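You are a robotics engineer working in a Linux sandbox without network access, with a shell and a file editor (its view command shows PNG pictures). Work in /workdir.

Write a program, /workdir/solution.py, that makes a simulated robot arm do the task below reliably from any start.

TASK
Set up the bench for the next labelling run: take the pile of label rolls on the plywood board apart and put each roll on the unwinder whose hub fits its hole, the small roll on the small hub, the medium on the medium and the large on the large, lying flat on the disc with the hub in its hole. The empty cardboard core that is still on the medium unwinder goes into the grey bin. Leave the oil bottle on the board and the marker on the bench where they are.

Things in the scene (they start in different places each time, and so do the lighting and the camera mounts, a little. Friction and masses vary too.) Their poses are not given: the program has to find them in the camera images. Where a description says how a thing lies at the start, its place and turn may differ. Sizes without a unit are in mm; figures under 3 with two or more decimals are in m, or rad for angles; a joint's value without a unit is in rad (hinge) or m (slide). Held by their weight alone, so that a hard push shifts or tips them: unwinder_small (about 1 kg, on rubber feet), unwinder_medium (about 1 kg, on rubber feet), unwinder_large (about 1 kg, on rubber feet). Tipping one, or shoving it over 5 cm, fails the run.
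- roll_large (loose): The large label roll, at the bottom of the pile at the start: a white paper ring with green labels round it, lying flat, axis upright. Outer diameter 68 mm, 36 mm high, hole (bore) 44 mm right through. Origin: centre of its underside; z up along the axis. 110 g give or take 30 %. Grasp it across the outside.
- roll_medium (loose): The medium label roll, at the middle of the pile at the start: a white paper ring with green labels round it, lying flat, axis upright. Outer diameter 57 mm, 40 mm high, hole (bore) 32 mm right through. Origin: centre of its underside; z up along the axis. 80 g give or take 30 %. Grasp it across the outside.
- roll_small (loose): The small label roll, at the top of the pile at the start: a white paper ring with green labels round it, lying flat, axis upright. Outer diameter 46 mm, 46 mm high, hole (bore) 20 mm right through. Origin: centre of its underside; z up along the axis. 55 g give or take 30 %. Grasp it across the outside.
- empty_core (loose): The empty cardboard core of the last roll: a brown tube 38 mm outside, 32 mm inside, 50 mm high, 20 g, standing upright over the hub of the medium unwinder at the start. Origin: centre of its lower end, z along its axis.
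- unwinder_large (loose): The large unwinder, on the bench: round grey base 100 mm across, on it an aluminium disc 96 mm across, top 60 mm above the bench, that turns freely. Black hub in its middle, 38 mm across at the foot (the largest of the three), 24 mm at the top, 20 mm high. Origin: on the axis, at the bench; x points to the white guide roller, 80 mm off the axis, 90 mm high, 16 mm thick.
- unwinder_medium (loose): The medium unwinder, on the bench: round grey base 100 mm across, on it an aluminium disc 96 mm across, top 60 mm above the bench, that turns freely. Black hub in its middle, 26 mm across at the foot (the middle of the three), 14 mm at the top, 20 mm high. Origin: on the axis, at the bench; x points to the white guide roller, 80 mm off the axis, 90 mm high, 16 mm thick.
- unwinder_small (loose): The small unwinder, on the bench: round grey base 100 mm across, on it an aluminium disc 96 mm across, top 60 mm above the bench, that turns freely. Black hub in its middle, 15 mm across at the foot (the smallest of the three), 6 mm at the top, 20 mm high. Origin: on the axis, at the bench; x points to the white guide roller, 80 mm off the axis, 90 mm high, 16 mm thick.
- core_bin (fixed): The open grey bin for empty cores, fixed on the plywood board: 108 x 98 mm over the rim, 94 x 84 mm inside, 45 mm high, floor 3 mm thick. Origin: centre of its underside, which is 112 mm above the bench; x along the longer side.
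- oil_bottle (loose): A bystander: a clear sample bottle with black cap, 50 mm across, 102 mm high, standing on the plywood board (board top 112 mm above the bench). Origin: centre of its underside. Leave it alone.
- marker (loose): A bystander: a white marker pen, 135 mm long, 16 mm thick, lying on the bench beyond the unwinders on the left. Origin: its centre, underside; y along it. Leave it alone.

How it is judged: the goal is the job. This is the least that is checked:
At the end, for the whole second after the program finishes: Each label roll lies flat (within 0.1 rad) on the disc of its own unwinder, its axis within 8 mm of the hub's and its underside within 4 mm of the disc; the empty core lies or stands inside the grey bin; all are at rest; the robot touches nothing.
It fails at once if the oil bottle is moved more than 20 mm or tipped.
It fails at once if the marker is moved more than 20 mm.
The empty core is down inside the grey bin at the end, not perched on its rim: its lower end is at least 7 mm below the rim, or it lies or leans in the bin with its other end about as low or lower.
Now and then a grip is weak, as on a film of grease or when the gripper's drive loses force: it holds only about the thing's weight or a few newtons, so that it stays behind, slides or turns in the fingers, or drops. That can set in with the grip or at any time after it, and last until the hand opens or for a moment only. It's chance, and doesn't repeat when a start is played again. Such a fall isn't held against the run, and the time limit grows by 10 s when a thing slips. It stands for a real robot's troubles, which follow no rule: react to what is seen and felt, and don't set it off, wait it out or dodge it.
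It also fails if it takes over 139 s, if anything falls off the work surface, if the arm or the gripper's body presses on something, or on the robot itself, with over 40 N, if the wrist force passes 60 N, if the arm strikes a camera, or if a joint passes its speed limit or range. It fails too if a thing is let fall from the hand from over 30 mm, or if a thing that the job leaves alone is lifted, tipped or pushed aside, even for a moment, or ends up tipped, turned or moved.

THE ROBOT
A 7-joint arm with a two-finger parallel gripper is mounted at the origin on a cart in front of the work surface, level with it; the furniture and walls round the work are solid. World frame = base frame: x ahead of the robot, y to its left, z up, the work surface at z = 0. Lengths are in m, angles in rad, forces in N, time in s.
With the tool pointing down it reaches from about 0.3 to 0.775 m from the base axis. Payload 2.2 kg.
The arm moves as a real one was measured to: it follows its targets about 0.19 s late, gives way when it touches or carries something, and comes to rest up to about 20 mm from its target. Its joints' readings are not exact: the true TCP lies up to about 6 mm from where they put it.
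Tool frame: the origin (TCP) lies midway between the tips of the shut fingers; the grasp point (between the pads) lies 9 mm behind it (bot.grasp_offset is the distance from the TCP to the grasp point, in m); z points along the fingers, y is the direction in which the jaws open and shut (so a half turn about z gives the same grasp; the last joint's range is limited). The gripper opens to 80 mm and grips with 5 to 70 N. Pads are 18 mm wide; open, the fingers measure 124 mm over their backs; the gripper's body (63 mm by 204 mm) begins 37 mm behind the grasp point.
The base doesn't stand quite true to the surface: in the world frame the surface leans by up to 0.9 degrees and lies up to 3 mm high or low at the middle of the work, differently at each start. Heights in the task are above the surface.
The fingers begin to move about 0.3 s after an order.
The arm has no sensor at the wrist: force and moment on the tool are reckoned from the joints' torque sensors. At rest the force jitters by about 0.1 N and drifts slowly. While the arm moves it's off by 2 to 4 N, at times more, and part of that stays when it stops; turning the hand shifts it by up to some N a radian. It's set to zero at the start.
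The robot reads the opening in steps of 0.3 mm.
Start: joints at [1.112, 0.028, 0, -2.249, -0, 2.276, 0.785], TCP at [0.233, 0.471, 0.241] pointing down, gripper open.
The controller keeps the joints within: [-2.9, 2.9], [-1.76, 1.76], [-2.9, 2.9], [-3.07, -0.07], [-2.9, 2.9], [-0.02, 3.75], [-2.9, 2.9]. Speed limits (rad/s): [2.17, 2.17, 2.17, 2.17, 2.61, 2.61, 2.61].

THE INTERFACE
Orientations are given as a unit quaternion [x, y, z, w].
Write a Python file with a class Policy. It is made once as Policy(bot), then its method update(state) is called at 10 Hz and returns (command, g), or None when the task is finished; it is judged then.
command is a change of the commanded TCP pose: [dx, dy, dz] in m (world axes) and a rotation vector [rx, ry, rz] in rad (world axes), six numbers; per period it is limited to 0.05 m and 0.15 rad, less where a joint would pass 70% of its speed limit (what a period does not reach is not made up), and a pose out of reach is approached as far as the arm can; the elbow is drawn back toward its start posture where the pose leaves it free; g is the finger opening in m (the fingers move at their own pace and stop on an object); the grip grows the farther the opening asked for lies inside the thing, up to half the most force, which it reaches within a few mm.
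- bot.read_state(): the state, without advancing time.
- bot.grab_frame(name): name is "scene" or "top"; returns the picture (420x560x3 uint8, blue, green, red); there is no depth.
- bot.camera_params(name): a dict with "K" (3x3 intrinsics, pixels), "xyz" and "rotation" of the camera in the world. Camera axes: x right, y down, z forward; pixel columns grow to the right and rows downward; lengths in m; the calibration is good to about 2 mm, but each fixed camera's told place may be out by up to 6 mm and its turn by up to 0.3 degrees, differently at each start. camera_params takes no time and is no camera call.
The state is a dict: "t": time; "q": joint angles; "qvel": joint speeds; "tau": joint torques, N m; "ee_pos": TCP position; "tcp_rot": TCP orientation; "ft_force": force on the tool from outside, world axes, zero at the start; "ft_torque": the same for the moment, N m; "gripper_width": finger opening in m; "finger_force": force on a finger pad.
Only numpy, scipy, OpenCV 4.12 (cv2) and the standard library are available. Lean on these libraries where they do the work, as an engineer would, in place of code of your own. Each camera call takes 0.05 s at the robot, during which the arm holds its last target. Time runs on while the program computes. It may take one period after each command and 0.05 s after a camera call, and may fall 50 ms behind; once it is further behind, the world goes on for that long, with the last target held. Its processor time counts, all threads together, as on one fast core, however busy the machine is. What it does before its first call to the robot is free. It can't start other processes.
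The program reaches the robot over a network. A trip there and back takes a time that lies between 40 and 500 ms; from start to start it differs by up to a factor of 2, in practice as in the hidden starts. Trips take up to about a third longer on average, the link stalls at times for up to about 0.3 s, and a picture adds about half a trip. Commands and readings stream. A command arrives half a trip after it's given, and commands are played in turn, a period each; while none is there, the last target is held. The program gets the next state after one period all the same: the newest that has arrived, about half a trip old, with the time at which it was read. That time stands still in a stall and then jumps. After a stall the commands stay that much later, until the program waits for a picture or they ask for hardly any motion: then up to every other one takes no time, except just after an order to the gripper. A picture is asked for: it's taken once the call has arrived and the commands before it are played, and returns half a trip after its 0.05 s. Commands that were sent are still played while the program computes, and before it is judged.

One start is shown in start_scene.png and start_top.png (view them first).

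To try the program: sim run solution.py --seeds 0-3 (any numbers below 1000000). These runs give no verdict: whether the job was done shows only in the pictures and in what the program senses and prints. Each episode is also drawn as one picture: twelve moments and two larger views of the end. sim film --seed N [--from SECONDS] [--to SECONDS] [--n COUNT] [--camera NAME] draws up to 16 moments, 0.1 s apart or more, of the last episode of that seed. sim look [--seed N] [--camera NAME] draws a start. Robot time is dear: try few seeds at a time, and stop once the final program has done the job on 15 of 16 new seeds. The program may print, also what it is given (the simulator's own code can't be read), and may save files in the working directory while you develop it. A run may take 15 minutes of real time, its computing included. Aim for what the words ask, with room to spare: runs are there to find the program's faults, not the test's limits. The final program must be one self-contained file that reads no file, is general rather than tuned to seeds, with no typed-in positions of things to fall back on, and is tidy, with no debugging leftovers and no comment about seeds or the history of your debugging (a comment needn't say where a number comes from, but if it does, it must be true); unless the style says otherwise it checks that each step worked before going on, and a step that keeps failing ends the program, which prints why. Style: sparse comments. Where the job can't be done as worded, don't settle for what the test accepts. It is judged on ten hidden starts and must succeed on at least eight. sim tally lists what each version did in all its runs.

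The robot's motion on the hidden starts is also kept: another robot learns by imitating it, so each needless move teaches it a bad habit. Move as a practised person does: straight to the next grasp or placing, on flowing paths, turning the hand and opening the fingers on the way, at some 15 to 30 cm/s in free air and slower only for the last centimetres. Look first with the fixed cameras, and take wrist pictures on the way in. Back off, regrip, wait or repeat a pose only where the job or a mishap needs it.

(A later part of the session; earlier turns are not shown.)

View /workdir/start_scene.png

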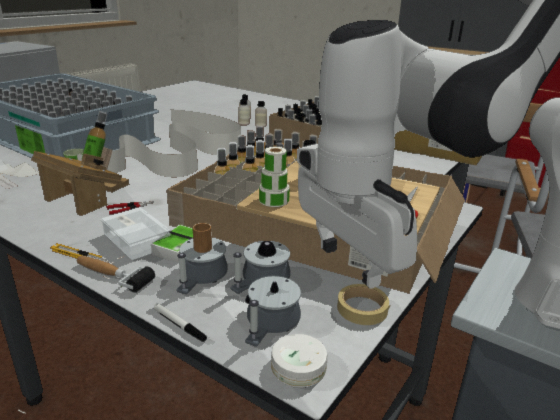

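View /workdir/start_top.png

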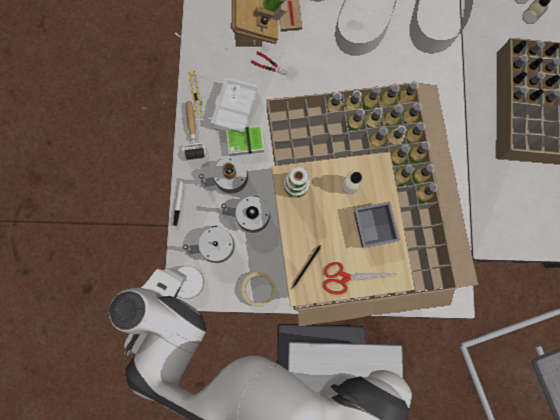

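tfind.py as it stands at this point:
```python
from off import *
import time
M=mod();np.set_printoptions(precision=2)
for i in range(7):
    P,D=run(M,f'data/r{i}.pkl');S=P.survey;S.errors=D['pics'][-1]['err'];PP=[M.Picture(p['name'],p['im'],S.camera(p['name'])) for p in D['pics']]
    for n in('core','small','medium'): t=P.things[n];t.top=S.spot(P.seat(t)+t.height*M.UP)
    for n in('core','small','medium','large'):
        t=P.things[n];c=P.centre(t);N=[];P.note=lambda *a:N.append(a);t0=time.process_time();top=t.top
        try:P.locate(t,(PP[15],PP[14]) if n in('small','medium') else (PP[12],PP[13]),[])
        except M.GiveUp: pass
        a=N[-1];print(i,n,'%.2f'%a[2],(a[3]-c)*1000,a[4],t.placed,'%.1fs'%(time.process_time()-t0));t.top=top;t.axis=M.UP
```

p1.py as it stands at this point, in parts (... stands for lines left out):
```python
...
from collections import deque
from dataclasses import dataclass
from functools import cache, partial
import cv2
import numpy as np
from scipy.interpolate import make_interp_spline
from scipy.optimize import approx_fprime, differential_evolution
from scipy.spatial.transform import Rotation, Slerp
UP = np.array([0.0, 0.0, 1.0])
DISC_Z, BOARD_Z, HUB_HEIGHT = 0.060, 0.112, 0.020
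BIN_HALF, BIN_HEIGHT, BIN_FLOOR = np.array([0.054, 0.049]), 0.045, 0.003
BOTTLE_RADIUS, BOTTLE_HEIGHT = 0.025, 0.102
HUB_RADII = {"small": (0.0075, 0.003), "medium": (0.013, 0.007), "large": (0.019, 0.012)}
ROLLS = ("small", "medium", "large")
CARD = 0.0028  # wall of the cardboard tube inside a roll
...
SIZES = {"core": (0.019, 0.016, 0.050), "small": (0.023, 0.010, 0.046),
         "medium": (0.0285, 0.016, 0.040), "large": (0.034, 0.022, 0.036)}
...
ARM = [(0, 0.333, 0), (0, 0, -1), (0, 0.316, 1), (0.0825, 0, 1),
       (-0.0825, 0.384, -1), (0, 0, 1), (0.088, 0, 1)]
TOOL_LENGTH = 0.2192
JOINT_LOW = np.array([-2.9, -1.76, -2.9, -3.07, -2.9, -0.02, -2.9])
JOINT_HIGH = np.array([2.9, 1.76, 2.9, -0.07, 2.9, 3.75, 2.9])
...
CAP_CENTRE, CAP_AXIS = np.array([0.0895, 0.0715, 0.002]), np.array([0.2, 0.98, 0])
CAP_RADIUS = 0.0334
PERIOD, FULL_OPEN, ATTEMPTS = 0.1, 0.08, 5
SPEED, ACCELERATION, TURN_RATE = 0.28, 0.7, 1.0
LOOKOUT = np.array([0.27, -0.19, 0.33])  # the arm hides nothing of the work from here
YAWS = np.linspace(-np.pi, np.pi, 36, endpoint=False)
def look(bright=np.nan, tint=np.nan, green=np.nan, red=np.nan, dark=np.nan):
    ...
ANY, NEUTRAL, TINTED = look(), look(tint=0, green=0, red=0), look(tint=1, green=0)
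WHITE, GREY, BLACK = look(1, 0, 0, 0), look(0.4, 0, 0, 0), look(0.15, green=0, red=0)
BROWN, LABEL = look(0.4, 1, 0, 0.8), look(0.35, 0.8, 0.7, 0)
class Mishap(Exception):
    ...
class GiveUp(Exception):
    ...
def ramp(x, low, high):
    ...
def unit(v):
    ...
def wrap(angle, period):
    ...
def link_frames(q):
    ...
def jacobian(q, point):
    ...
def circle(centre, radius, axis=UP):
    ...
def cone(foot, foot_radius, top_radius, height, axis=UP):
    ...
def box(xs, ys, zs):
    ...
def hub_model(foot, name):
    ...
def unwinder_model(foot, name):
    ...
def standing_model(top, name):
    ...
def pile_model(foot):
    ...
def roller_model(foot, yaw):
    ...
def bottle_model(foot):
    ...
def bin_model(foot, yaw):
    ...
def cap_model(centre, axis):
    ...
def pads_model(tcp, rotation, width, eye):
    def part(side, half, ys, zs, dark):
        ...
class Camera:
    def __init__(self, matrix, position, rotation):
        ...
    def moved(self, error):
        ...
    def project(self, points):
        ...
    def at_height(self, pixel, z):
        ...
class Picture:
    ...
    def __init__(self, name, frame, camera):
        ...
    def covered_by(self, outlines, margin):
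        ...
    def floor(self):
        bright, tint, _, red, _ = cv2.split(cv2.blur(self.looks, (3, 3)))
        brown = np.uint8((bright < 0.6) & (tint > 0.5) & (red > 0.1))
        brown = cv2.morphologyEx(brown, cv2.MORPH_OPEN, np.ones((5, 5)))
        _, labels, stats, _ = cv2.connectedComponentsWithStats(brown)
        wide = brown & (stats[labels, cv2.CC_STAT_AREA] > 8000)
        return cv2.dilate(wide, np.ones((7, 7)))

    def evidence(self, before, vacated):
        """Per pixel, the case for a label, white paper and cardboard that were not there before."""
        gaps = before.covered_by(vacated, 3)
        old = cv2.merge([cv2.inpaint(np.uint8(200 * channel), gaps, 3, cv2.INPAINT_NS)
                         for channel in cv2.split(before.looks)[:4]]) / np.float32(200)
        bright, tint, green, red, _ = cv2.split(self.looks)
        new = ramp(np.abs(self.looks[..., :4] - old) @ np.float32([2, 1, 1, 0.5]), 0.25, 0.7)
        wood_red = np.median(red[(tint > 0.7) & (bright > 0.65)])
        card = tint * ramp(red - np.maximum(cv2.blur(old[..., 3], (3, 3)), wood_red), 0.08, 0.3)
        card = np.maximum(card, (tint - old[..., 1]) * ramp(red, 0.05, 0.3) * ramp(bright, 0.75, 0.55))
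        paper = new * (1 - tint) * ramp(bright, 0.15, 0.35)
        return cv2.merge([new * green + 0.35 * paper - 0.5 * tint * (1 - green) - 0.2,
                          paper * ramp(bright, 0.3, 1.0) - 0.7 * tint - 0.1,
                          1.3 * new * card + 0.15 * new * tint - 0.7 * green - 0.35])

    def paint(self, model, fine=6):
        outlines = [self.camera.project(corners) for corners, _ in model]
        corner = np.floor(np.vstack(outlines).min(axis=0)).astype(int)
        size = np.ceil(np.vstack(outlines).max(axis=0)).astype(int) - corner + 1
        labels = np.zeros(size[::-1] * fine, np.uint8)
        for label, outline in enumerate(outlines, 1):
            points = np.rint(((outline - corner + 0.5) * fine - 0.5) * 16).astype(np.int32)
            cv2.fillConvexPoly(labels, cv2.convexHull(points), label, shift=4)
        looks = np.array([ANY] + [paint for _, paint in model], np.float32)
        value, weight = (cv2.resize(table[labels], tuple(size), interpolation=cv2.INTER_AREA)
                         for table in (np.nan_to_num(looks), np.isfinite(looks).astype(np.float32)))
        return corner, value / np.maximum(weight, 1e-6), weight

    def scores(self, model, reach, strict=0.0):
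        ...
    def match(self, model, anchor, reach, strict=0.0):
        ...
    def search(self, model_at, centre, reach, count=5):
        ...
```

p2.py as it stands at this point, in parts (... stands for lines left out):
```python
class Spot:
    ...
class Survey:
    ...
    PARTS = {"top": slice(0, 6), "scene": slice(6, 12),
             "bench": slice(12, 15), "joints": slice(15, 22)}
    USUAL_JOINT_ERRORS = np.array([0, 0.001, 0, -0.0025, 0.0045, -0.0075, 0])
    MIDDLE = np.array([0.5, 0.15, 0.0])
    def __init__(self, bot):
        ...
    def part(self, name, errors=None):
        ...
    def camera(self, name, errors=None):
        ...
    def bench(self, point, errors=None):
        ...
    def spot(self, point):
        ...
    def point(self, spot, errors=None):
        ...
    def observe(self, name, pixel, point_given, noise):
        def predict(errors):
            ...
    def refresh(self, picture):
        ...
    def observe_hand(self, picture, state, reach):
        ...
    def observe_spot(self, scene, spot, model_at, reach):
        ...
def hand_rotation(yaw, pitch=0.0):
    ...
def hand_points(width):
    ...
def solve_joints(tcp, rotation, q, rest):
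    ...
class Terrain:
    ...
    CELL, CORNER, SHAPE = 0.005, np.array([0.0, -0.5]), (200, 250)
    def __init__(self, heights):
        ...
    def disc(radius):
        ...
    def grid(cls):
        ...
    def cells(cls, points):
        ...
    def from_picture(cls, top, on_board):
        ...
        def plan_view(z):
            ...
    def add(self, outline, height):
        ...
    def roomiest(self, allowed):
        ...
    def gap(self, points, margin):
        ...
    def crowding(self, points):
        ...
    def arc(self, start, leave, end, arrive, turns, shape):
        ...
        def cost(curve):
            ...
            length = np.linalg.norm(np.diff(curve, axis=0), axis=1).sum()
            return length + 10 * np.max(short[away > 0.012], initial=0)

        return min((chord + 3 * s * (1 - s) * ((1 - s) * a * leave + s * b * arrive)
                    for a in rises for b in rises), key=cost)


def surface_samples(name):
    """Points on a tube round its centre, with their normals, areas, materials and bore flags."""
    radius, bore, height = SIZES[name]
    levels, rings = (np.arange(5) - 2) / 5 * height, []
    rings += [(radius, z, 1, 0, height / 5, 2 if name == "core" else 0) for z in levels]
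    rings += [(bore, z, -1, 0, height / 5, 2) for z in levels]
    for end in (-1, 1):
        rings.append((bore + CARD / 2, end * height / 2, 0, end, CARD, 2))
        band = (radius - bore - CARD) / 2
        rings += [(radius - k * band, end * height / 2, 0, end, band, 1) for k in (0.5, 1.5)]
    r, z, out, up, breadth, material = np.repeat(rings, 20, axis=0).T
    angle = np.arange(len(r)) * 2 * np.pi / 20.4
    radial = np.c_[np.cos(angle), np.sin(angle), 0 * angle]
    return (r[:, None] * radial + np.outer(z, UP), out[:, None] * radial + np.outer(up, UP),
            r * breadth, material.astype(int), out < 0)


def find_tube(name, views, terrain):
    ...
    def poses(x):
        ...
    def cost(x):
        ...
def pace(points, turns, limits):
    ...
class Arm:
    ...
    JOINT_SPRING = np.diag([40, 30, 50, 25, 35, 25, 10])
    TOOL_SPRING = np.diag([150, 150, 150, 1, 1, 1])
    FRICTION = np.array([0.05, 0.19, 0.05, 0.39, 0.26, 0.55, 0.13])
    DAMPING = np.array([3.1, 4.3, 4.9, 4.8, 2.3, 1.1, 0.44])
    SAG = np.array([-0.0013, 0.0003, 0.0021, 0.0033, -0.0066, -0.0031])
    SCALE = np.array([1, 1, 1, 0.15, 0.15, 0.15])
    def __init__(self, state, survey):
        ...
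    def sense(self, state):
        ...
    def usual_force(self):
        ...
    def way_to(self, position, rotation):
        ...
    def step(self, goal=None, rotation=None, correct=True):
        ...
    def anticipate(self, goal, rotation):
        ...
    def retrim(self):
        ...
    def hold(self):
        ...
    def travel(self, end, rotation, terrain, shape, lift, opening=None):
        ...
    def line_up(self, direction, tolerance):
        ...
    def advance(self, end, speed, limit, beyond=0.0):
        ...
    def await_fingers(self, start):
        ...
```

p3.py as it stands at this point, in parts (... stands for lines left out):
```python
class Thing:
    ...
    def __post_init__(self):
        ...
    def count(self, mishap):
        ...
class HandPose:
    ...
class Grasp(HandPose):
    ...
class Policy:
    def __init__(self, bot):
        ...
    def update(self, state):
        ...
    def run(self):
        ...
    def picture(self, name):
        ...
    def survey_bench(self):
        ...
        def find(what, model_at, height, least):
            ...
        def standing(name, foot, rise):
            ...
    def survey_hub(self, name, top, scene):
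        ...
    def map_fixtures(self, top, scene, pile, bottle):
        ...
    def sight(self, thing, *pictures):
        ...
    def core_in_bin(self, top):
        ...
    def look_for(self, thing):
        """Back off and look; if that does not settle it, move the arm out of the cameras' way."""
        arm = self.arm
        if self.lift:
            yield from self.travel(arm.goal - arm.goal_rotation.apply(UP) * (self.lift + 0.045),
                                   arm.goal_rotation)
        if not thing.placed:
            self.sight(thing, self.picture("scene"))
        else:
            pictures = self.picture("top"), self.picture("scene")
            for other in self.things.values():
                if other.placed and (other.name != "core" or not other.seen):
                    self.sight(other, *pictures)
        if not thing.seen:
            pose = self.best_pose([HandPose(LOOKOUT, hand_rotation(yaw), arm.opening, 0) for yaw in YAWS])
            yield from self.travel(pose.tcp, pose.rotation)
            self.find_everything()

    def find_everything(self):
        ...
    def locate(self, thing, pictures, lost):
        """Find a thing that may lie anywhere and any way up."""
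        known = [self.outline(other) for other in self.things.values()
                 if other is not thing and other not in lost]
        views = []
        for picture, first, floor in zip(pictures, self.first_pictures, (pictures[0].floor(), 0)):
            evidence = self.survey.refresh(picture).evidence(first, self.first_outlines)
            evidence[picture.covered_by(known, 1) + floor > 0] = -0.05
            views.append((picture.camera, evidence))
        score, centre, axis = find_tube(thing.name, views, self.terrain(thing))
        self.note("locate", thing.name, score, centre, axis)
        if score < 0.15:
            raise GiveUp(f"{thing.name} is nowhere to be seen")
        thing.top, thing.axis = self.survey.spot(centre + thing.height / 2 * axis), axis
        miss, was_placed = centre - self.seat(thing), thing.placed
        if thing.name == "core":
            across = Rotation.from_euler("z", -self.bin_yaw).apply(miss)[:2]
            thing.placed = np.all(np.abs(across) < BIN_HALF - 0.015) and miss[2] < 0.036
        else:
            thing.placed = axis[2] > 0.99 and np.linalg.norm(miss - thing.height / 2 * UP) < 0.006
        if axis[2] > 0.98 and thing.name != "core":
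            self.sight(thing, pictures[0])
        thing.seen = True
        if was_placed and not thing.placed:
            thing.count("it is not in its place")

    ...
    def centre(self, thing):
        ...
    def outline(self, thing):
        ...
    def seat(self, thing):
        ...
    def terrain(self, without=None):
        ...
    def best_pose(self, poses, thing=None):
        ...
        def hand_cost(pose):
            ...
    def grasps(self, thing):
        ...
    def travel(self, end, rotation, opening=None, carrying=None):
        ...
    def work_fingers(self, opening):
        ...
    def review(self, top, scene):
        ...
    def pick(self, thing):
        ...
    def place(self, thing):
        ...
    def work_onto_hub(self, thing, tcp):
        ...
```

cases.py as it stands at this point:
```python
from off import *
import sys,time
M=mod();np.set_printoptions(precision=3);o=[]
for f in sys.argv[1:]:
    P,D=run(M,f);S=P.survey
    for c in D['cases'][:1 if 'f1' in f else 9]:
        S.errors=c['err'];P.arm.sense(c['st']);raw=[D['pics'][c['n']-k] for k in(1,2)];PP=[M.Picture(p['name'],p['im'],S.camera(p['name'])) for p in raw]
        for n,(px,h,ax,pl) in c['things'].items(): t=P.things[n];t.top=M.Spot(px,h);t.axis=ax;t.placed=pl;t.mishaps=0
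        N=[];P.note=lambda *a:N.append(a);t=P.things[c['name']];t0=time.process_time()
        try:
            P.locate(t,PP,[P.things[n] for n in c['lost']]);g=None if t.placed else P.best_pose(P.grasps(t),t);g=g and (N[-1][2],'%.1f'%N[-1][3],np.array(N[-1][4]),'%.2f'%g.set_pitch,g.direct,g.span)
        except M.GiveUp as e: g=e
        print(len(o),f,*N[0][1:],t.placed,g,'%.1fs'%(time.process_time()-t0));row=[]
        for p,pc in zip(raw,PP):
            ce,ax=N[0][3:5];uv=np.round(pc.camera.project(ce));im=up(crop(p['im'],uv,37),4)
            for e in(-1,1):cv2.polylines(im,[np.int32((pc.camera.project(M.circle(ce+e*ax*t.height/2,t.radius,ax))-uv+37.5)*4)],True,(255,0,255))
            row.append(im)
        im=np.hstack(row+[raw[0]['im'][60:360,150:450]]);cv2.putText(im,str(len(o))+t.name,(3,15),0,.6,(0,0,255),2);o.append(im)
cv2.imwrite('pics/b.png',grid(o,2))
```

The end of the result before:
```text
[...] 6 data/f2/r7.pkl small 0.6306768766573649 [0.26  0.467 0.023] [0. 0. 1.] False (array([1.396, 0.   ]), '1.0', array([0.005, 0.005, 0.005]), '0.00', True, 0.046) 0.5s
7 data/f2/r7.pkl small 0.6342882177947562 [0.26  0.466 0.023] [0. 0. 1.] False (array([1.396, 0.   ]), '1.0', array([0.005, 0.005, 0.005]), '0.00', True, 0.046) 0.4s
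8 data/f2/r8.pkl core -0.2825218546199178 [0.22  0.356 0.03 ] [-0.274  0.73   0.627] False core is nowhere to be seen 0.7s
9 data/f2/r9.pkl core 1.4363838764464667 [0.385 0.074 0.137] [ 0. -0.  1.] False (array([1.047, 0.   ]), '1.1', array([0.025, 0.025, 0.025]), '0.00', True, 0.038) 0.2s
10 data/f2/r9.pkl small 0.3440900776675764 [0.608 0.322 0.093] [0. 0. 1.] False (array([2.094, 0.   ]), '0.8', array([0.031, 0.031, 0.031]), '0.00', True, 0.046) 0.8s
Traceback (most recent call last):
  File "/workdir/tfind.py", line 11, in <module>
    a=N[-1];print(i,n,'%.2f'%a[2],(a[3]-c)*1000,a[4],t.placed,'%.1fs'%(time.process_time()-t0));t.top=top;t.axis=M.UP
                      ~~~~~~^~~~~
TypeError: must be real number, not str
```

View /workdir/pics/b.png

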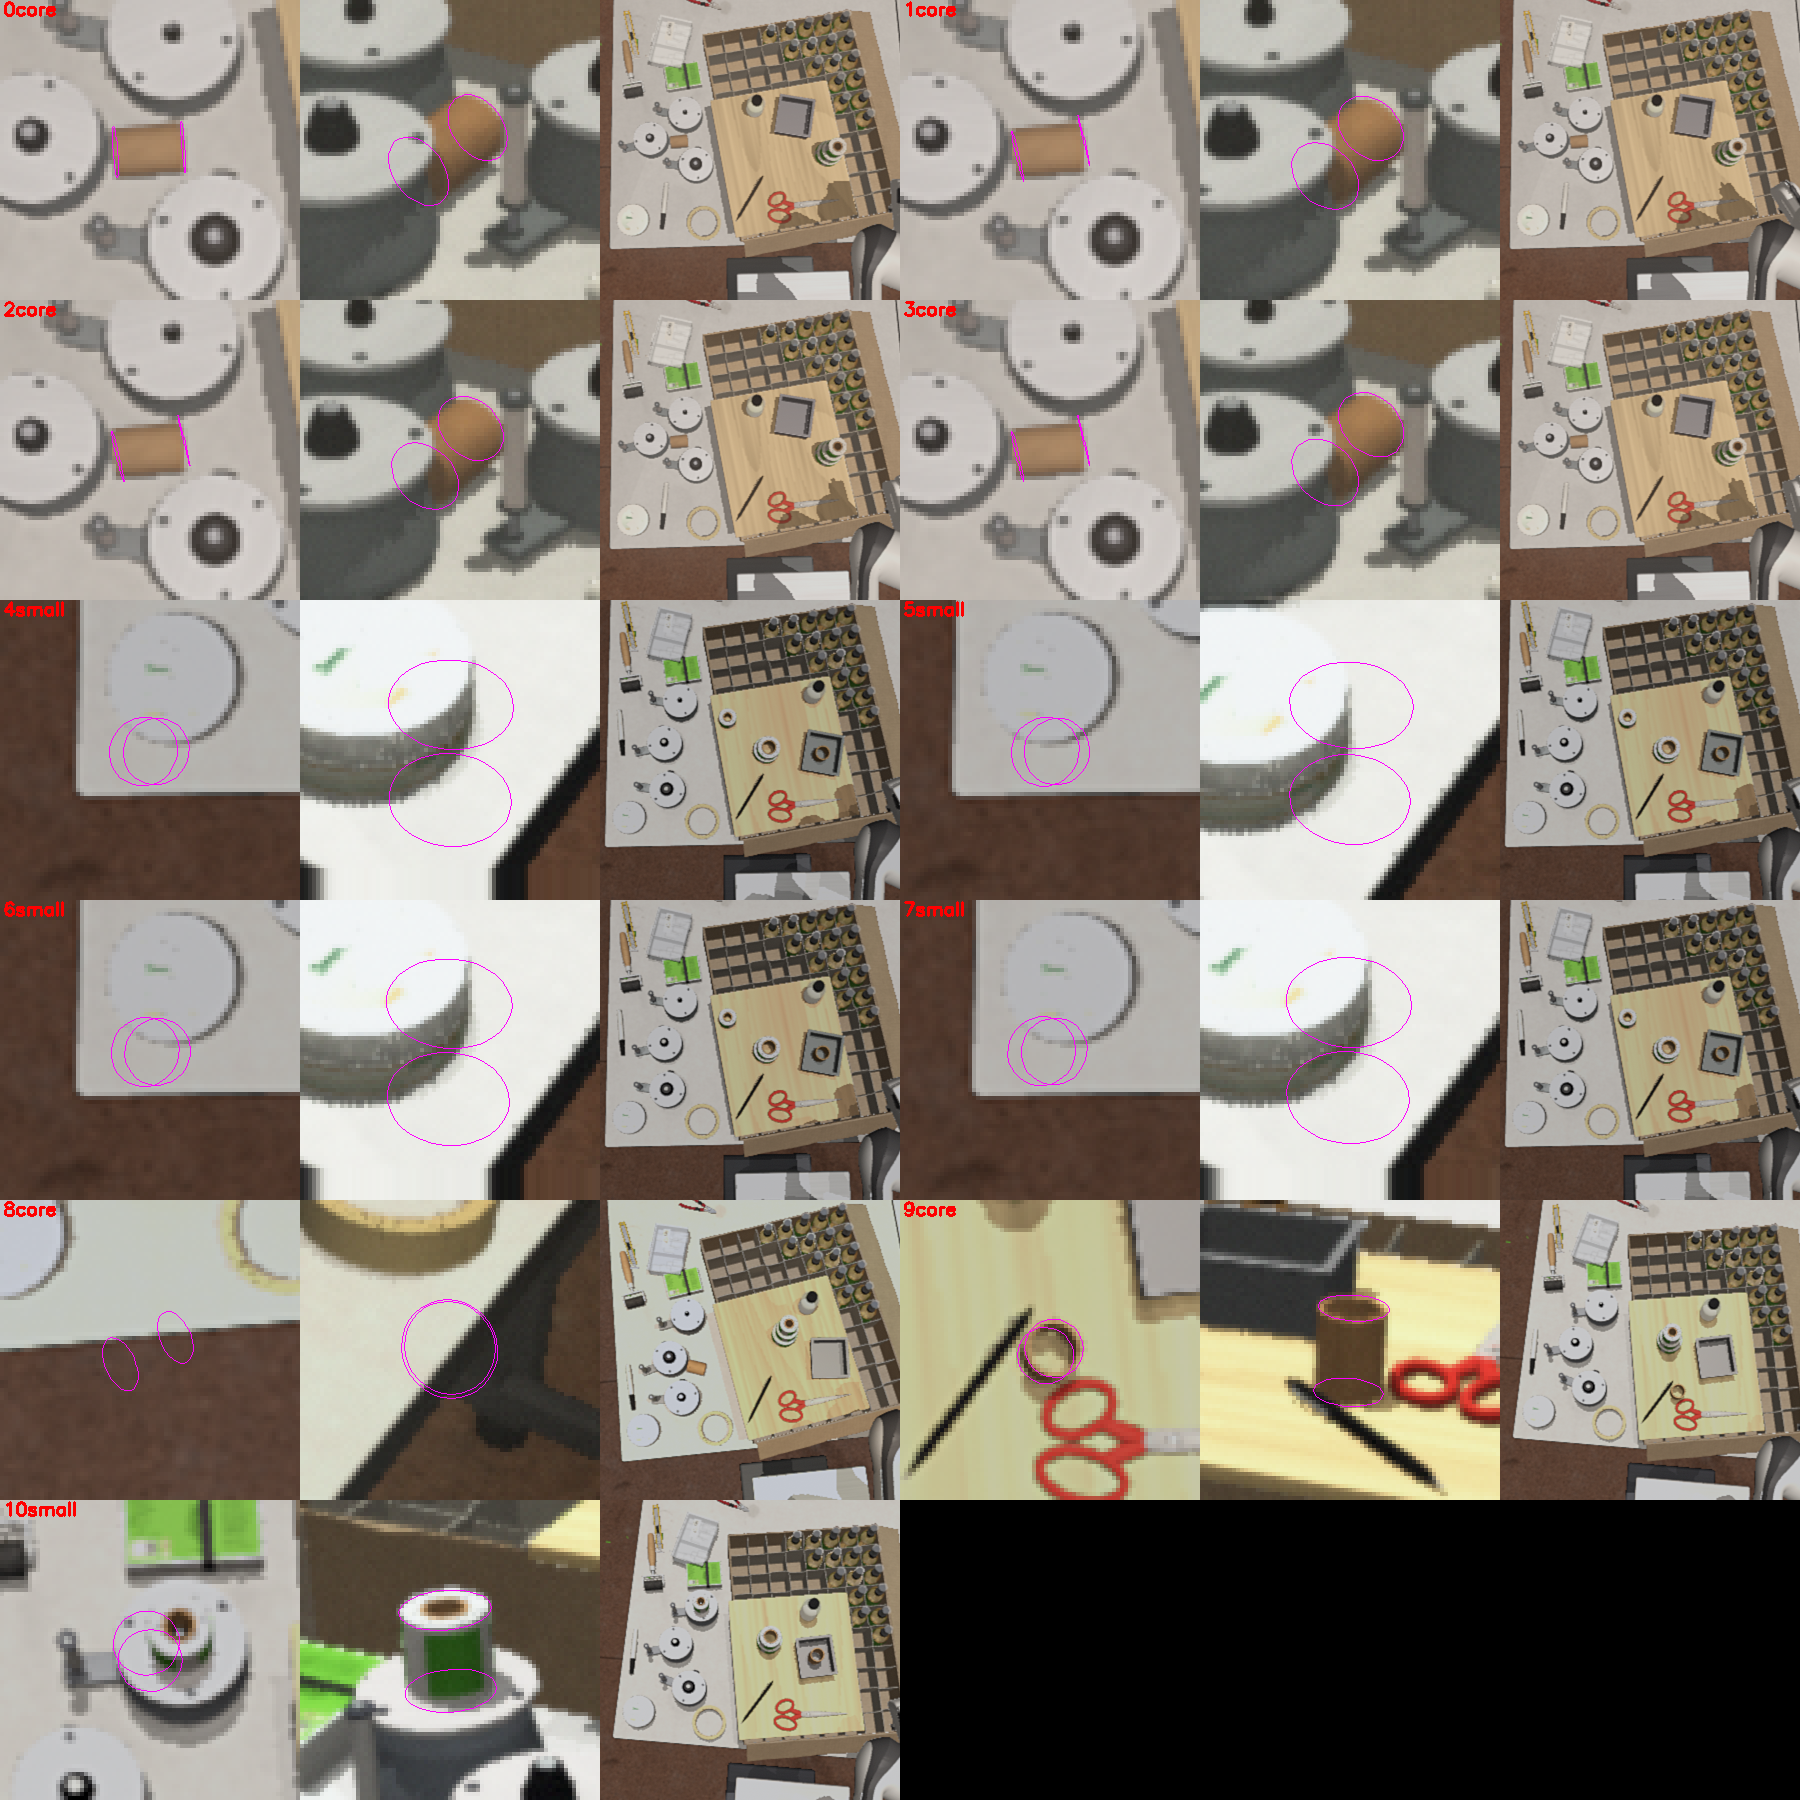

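```bash
cd /workdir; python3 - <<'E'
s=open('p1.py').read()
a=s.index("        card = tint * ramp(red");b=s.index("    def paint(")
s=s[:a]+'''        redder = tint * ramp(red - np.maximum(cv2.blur(old[..., 3], (3, 3)), wood_red), 0.08, 0.3)
        browner = (tint - old[..., 1]) * ramp(red, 0.0, 0.2) * (self.name == "top")
        paper = new * np.maximum(old[..., 1] - tint, 0) * (1 - tint) * ramp(bright, 0.2, 0.8)
        return cv2.merge([1.1 * new * green + 0.3 * paper - 0.5 * tint * (1 - green) - 0.2,
                          0.8 * paper - 0.7 * tint - 0.5 * ramp(bright, 0.6, 0.2),
                          1.3 * new * np.maximum(redder, browner) + 0.2 * tint - 0.8 * green - 0.4])

'''+s[b:]
s=s.replace("np.ones((7, 7))","np.ones((11, 11))")
open('p1.py','w').write(s)
s=open('p2.py').read()
a=s.index("def surface_samples");b=s.index("def pace(")
s=s[:a]+'''class TubeFinder:
    """Finds the resting pose of a roll or the core that best explains (camera, evidence) views.

    A pose is (x, y, height above its rest on the terrain, heading, tilt).
    """

    def __init__(self, name, views, terrain):
        radius, bore, height = self.size = SIZES[name]
        levels, band = (np.arange(5) - 2) / 5 * height, (radius - bore - CARD) / 2
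        # radius, level, outward and upward normal, breadth, evidence channel
        rings = [(radius, z, 1, 0, height / 5, 2 if name == "core" else 0) for z in levels]
        rings += [(bore, z, -1, 0, height / 5, 2) for z in levels]
        for end in (-1, 1):
            rings.append((bore + CARD / 2, end * height / 2, 0, end, CARD, 2))
            rings += [(radius - k * band, end * height / 2, 0, end, band, 1) for k in (0.5, 1.5)]
        r, z, out, up, breadth, channels = np.repeat(rings, 20, axis=0).T
        angle = np.arange(len(r)) * np.pi / 10 + np.arange(len(r)) // 20
        radial = np.c_[np.cos(angle), np.sin(angle), 0 * angle]
        self.points = r[:, None] * radial + np.outer(z, UP)
        self.normals = out[:, None] * radial + np.outer(up, UP)
        self.areas, self.channels = 6 * r * breadth / np.sum(r * breadth), channels.astype(int)
        self.in_bore, self.outer = out < 0, r > radius - 0.0028
        self.ground = cv2.erode(terrain.heights * (terrain.heights > 0.03), Terrain.disc(0.005))
        self.views = [(camera, evidence, self.horizon(camera.position)) for camera, evidence in views]

    def horizon(self, eye):
        """Per cell, the height below which the terrain hides a point from the eye."""
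        xy = Terrain.grid()
        return np.max([(self.ground[Terrain.cells(xy + s * (eye[:2] - xy))] - s * eye[2]) / (1 - s)
                       for s in np.arange(0.01, 0.2, 0.01)], axis=0)

    def lay(self, poses):
        turns = Rotation.from_euler("ZY", np.c_[poses[3], np.clip(poses[4], 0, np.pi / 2)]).as_matrix()
        body = poses[:3].T[:, None] + self.points @ turns.transpose(0, 2, 1)
        shell = body[:, self.outer]
        rise = np.outer((self.ground[Terrain.cells(shell)] - shell[..., 2]).max(axis=1) + poses[2], UP)
        return poses[:3].T + rise, turns, body + rise[:, None]

    def cost(self, poses):
        _, bore, height = self.size
        centres, turns, body = self.lay(poses)
        askew = np.abs(np.sin(2 * np.clip(poses[4], 0, np.pi / 2)))
        total, cells = 0.2 * np.tanh(np.abs(poses[2]) / 0.015) + 0.1 * np.sqrt(askew), Terrain.cells(body)
        for camera, evidence, horizon in self.views:
            eye = np.einsum("ni,nij->nj", camera.position - centres, turns)
            eye /= np.linalg.norm(eye, axis=1, keepdims=True)
            facing, steep = eye @ self.normals.T, eye[:, 2:]
            depth = height / 2 - np.sign(steep) * self.points[:, 2]
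            hidden = self.in_bore & (depth * (1 - steep ** 2) > 2 * bore * facing * np.abs(steep))
            weight = np.maximum(facing, 0) * self.areas * (~hidden & (body[..., 2] > horizon[cells]))
            seen = cv2.remap(evidence, np.float32(camera.project(body)), None, cv2.INTER_LINEAR)
            total -= np.sum(seen[:, np.arange(len(self.points)), self.channels] * weight, axis=1)
        return total

    def rough_poses(self):
        """Standing and lying poses round the strongest clues in the first view."""
        camera, evidence, _ = self.views[0]
        places = np.dstack([Terrain.grid(), self.ground + 0.03])
        channels = np.unique(self.channels[self.areas > 0.2 * self.areas.mean()])
        clues = cv2.GaussianBlur(np.maximum(evidence[..., channels].max(axis=2), 0), (0, 0), 6)
        clues = cv2.remap(clues, np.float32(camera.project(places)), None, cv2.INTER_LINEAR)
        shifts = np.linspace(-0.016, 0.016, 9)
        ways = [(0, 0)] + [(heading, np.pi / 2) for heading in np.arange(8) * np.pi / 8]
        for _ in range(6):
            peak = cv2.minMaxLoc(clues)[3]
            cv2.circle(clues, peak, 5, 0, -1)
            x, y, _ = places[peak[::-1]]
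            yield np.array([(x + dx, y + dy, 0, *way) for dx in shifts for dy in shifts for way in ways])

    def find(self):
        """Score, centre and axis."""
        rough = np.vstack(list(self.rough_poses()))
        start = rough[np.argmin(self.cost(rough.T))]
        bounds = [(v - 0.018, v + 0.018) for v in start[:2]] + [(-0.02, 0.035), (-4, 4), (-0.4, 2.0)]
        fit = differential_evolution(self.cost, bounds, strategy="currenttobest1bin", x0=start, rng=0,
                                     popsize=24, maxiter=60, mutation=(0.4, 0.8), recombination=0.9,
                                     polish=False, vectorized=True, updating="deferred")
        centres, turns, _ = self.lay(fit.x[:, None])
        return -fit.fun, centres[0], turns[0, :, 2]


'''+s[b:]
open('p2.py','w').write(s)
s=open('p3.py').read()
s=s.replace("find_tube(thing.name, views, self.terrain(thing))","TubeFinder(thing.name, views, self.terrain(thing)).find()")
s=s.replace('''        if not thing.placed:
            self.sight(thing, self.picture("scene"))
        else:
''','''        if not thing.placed and thing.mishaps < 2:
            self.sight(thing, self.picture("scene"))
        elif thing.placed:
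''').replace("None, 80","None, 50")
open('p3.py','w').write(s)
s=open('tfind.py').read().replace("a=N[-1]","a=N[0]");open('tfind.py','w').write(s)
s=open('cases.py').read().replace("[:1 if 'f1' in f else 9]","[-1 if 'f1' in f or 'f2' in f else 0:]");open('cases.py','w').write(s)
E
python3 cases.py data/f1/* data/f2/*; python3 tfind.py
```

View /workdir/pics/b.png

```text
0 data/f1/r10.pkl core 1.4403460767166758 [0.532 0.306 0.02 ] [0.526 0.851 0.   ] False the hand has no room or reach for the next step 1.2s
1 data/f1/r7.pkl small -0.05169223063414785 [ 0.094 -0.389  0.029] [ 0.191 -0.302  0.934] False small is nowhere to be seen 1.0s
2 data/f1/r8.pkl core 0.4687000163131615 [0.438 0.278 0.028] [ 0. -0.  1.] False (array([1.92, 0.  ]), '9.6', array([ 0.014, -0.032, -0.032]), '0.00', True, 0.038) 1.0s
3 data/f1/r9.pkl core 1.4383925593916211 [0.386 0.074 0.137] [ 0. -0.  1.] False (array([1.047, 0.   ]), '1.1', array([0.025, 0.025, 0.025]), '0.00', True, 0.038) 0.9s
4 data/f2/r10.pkl core 1.4377181677615498 [0.535 0.32  0.019] [ 0.205 -0.979  0.   ] False the hand has no room or reach for the next step 0.9s
5 data/f2/r7.pkl small -0.025689271312333173 [ 0.091 -0.416  0.023] [0. 0. 1.] False small is nowhere to be seen 1.2s
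6 data/f2/r8.pkl core 1.5081450760242148 [0.475 0.287 0.019] [0.336 0.942 0.   ] False (array([1.228, 0.3  ]), '41.4', array([-0.021, -0.044, -0.044]), '0.30', True, 0.038) 1.2s
7 data/f2/r9.pkl small -0.08667076834365611 [ 0.109 -0.389  0.023] [ 0. -0.  1.] False small is nowhere to be seen 1.1s
0 core 0.98 [-3.1   0.77 -3.66] [ 0. -0.  1.] True 0.9s
0 small 0.14 [-547.14 -520.3   -63.72] [0. 0. 1.] False 1.0s
0 medium 0.11 [-418.41 -562.36  -64.02] [0. 0. 1.] False 1.0s
0 large -0.13 [-224.09  100.31    8.07] [0.15 0.29 0.94] False 1.0s
1 core 0.46 [ 10.02 -22.23  16.42] [0. 0. 1.] False 1.1s
1 small 0.37 [-520.26 -577.12  -62.09] [0. 0. 1.] False 0.8s
1 medium 0.36 [-633.37 -509.77  -61.18] [ 0. -0.  1.] False 0.7s
1 large 0.15 [-52.22 237.55  44.75] [0. 0. 1.] False 0.9s
2 core 0.23 [  4.79  -2.72 -10.42] [-0.67  0.74  0.  ] True 1.1s
2 small 0.13 [-315.36 -506.45  -61.68] [0. 0. 1.] False 0.8s
2 medium 0.11 [-443.01 -544.24  -62.25] [ 0. -0.  1.] False 0.8s
2 large -0.15 [-326.42  171.29 -112.35] [ 0. -0.  1.] False 0.9s
3 core 0.75 [-2.86  2.93 26.17] [0. 0. 1.] False 0.8s
3 small -0.05 [-100.12 -267.02   86.41] [0. 0. 1.] False 0.9s
3 medium -0.05 [-209.66 -214.26   77.85] [ 0. -0.  1.] False 0.9s
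3 large -0.06 [-252.02  -34.99   -0.52] [0. 0. 1.] False 0.9s
4 core 0.83 [-0.84  0.31  2.84] [-0.  0.  1.] True 0.9s
4 small 0.26 [-404.63 -526.64  -63.71] [0. 0. 1.] False 0.8s
4 medium 0.21 [-526.54 -540.1   -62.68] [-0.  0.  1.] False 0.8s
4 large -0.18 [-212.67    1.43   -1.59] [ 0. -0.  1.] False 0.8s
5 core 0.17 [ 0.04  0.56 -4.43] [-0.  0.  1.] True 1.0s
5 small 0.12 [-506.63 -616.11  -62.51] [0. 0. 1.] False 0.8s
5 medium 0.08 [-284.6  -570.5   -62.82] [0. 0. 1.] False 0.8s
5 large -0.17 [-229.93  239.27  -98.4 ] [ 0.01 -0.52  0.85] False 0.9s
6 core 0.21 [  5.27  -5.23 -10.54] [-0.56  0.83  0.  ] True 1.1s
6 small -0.18 [-410.94 -301.92   50.23] [-0.18  0.9   0.41] False 0.9s
6 medium -0.19 [-104.84 -177.73   48.11] [0. 0. 1.] False 0.9s
6 large -0.15 [-189.21   12.92    7.36] [0.12 0.28 0.95] False 0.9s
```

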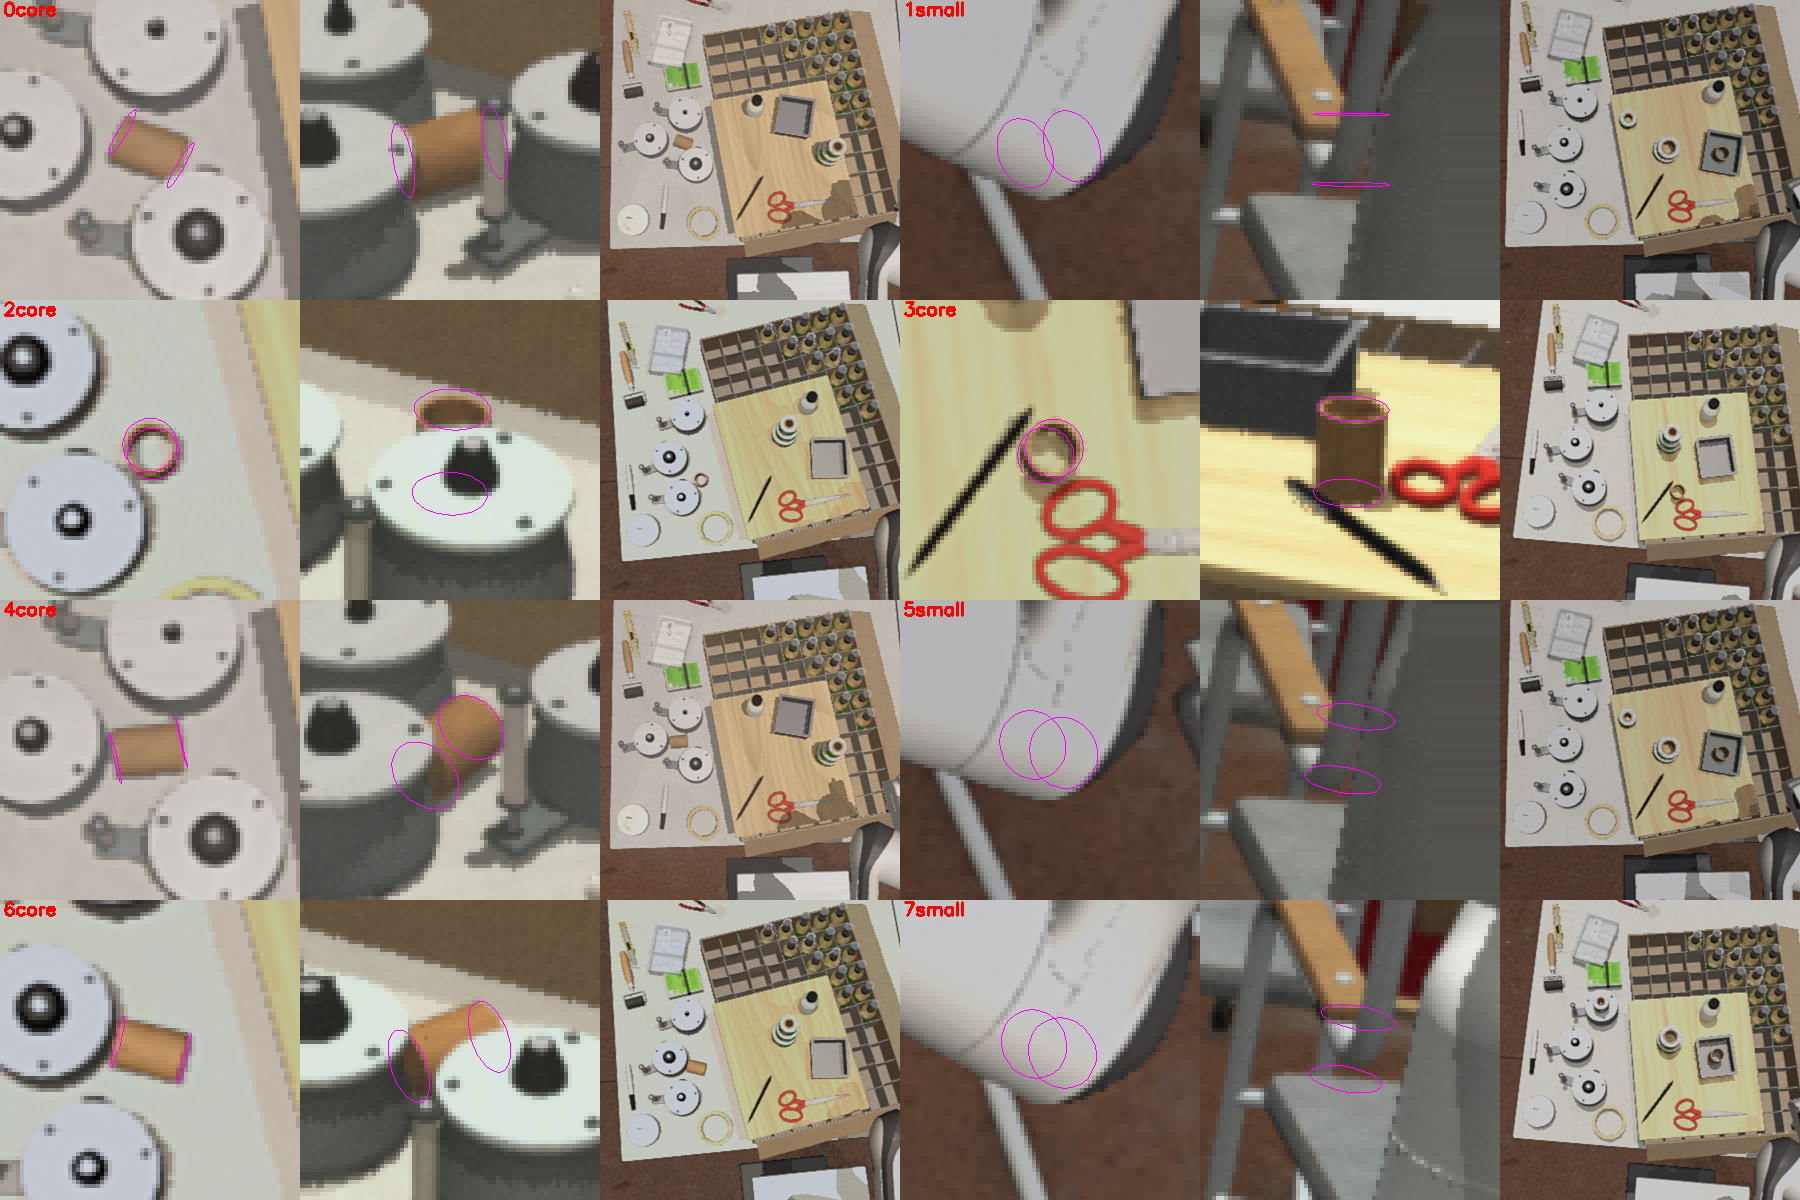

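```bash
cd /workdir; python3 - <<'E'
s=open('p2.py').read()
a=s.index('        """Standing and lying');b=s.index("        shifts = np.lin")
s=s[:a]+'''        """Standing and lying poses round the strongest blobs of evidence within reach."""
        places, clues = np.dstack([Terrain.grid(), self.ground + 0.03]), []
        for (camera, evidence, _), weights in zip(self.views, self.hints):
            hints = np.maximum(evidence, 0) @ np.float32(weights)
            blobs = cv2.GaussianBlur(hints, (0, 0), 6) - cv2.GaussianBlur(hints, (0, 0), 16)
            clues.append(cv2.remap(np.maximum(blobs, 0), np.float32(camera.project(places)),
                                   None, cv2.INTER_LINEAR))
        clues = clues[0] * (0.05 + clues[1]) * (np.abs(np.linalg.norm(places, axis=2) - 0.55) < 0.27)
'''+s[b:]
s=s.replace("        self.ground = cv2",'        self.hints = [(0, 0, 1)] * 2 if name == "core" else [(1, 0.2, 0.5), (1, 0, 0)]\n        self.ground = cv2')
open('p2.py','w').write(s)
s=open('p3.py').read()
s=s.replace("        views = []\n","        views, floors = [], (pictures[0].floor() | self.first_pictures[0].floor(), 0)\n").replace("(pictures[0].floor(), 0))","floors)")
open('p3.py','w').write(s)
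E
python3 cases.py data/f1/* data/f2/*; python3 tfind.py
```

View /workdir/pics/b.png

```text
0 data/f1/r10.pkl core 1.4403460767166758 [0.532 0.306 0.02 ] [0.526 0.851 0.   ] False the hand has no room or reach for the next step 1.2s
1 data/f1/r7.pkl small 0.8442437841532515 [0.559 0.175 0.135] [0. 0. 1.] False (array([1.571, 0.   ]), '0.8', array([0.021, 0.021, 0.021]), '0.00', True, 0.046) 0.9s
2 data/f1/r8.pkl core 0.469869691879491 [0.438 0.277 0.028] [ 0. -0.  1.] False (array([ 1.92, -0.35]), '7.4', array([ 0.023, -0.028, -0.028]), '-0.35', True, 0.038) 1.0s
3 data/f1/r9.pkl core 1.4383925593916211 [0.386 0.074 0.137] [ 0. -0.  1.] False (array([1.047, 0.   ]), '1.1', array([0.025, 0.025, 0.025]), '0.00', True, 0.038) 0.9s
4 data/f2/r10.pkl core 1.4294013669107564 [0.536 0.32  0.019] [-0.118  0.993  0.   ] False the hand has no room or reach for the next step 0.9s
5 data/f2/r7.pkl small 0.8392636218704261 [0.561 0.177 0.135] [0. 0. 1.] False (array([1.571, 0.   ]), '0.8', array([0.021, 0.021, 0.021]), '0.00', True, 0.046) 1.0s
6 data/f2/r8.pkl core 1.5081450760242148 [0.475 0.287 0.019] [0.336 0.942 0.   ] False (array([1.228, 0.3  ]), '41.4', array([-0.021, -0.044, -0.044]), '0.30', True, 0.038) 1.0s
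7 data/f2/r9.pkl small 0.6725838461069742 [0.626 0.302 0.081] [0. 0. 1.] True None 1.0s
0 core 0.98 [-3.01  0.99 -3.64] [ 0. -0.  1.] True 0.8s
0 small 0.60 [ 2.81 -0.99 -2.1 ] [0. 0. 1.] True 0.8s
0 medium 0.68 [ 2.74  3.35 -2.45] [0. 0. 1.] True 0.8s
0 large 0.75 [ 1.58  1.8  -1.52] [0. 0. 1.] False 0.8s
1 core 0.46 [ 10.51 -21.69  16.66] [0. 0. 1.] False 1.0s
1 small 0.66 [ 1.52 -2.11 -2.16] [ 0. -0.  1.] True 0.8s
1 medium 0.83 [ 1.43  1.62 -1.38] [ 0. -0.  1.] True 0.8s
1 large 1.09 [-0.7   0.57 -0.3 ] [0. 0. 1.] False 0.8s
2 core 0.83 [-243.34  -51.24  -10.37] [ 0.98 -0.18  0.  ] False 1.1s
2 small 0.65 [ 2.32 -1.55 -1.56] [0. 0. 1.] True 0.8s
2 medium 0.78 [-0.38 -2.36 -1.21] [0. 0. 1.] True 0.8s
2 large 1.05 [ 1.29 -0.71 -2.29] [ 0. -0.  1.] False 0.7s
3 core 0.76 [-3.4   2.95 26.34] [ 0. -0.  1.] False 0.8s
3 small 0.56 [-1.02 -1.08 -0.35] [0. 0. 1.] True 0.8s
3 medium 0.72 [-0.71 -1.91 -1.38] [0. 0. 1.] True 0.8s
3 large -0.05 [159.73 181.85 -96.64] [0.65 0.76 0.  ] False 0.9s
4 core 0.83 [ 0.29 -1.42  2.1 ] [0. 0. 1.] True 0.9s
4 small 0.50 [ 2.44 -1.34 -1.37] [0.01 0.03 1.  ] True 0.8s
4 medium 0.69 [ 2.07 -1.61 -2.3 ] [0. 0. 1.] True 0.8s
4 large 0.52 [ 0.88  0.22 -0.97] [-0.  0.  1.] False 0.9s
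5 core 0.17 [-0.15  0.43 -4.36] [0. 0. 1.] True 0.9s
5 small 0.66 [ 2.31 -2.05 -2.46] [ 0. -0.  1.] True 0.8s
5 medium 0.60 [ 3.42 -5.64 -1.8 ] [0. 0. 1.] False 0.8s
5 large 0.20 [ 0.46  1.51 -0.4 ] [ 0. -0.  1.] False 0.9s
6 core 0.21 [  5.27  -5.23 -10.54] [-0.56  0.83  0.  ] True 1.1s
6 small 0.47 [ 2.26 -1.79 -2.55] [0. 0. 1.] True 0.8s
6 medium 0.38 [ 1.49 -4.21 -1.63] [ 0. -0.  1.] True 0.8s
6 large 0.28 [ 0.34 -0.05 -2.61] [0. 0. 1.] False 0.8s
```

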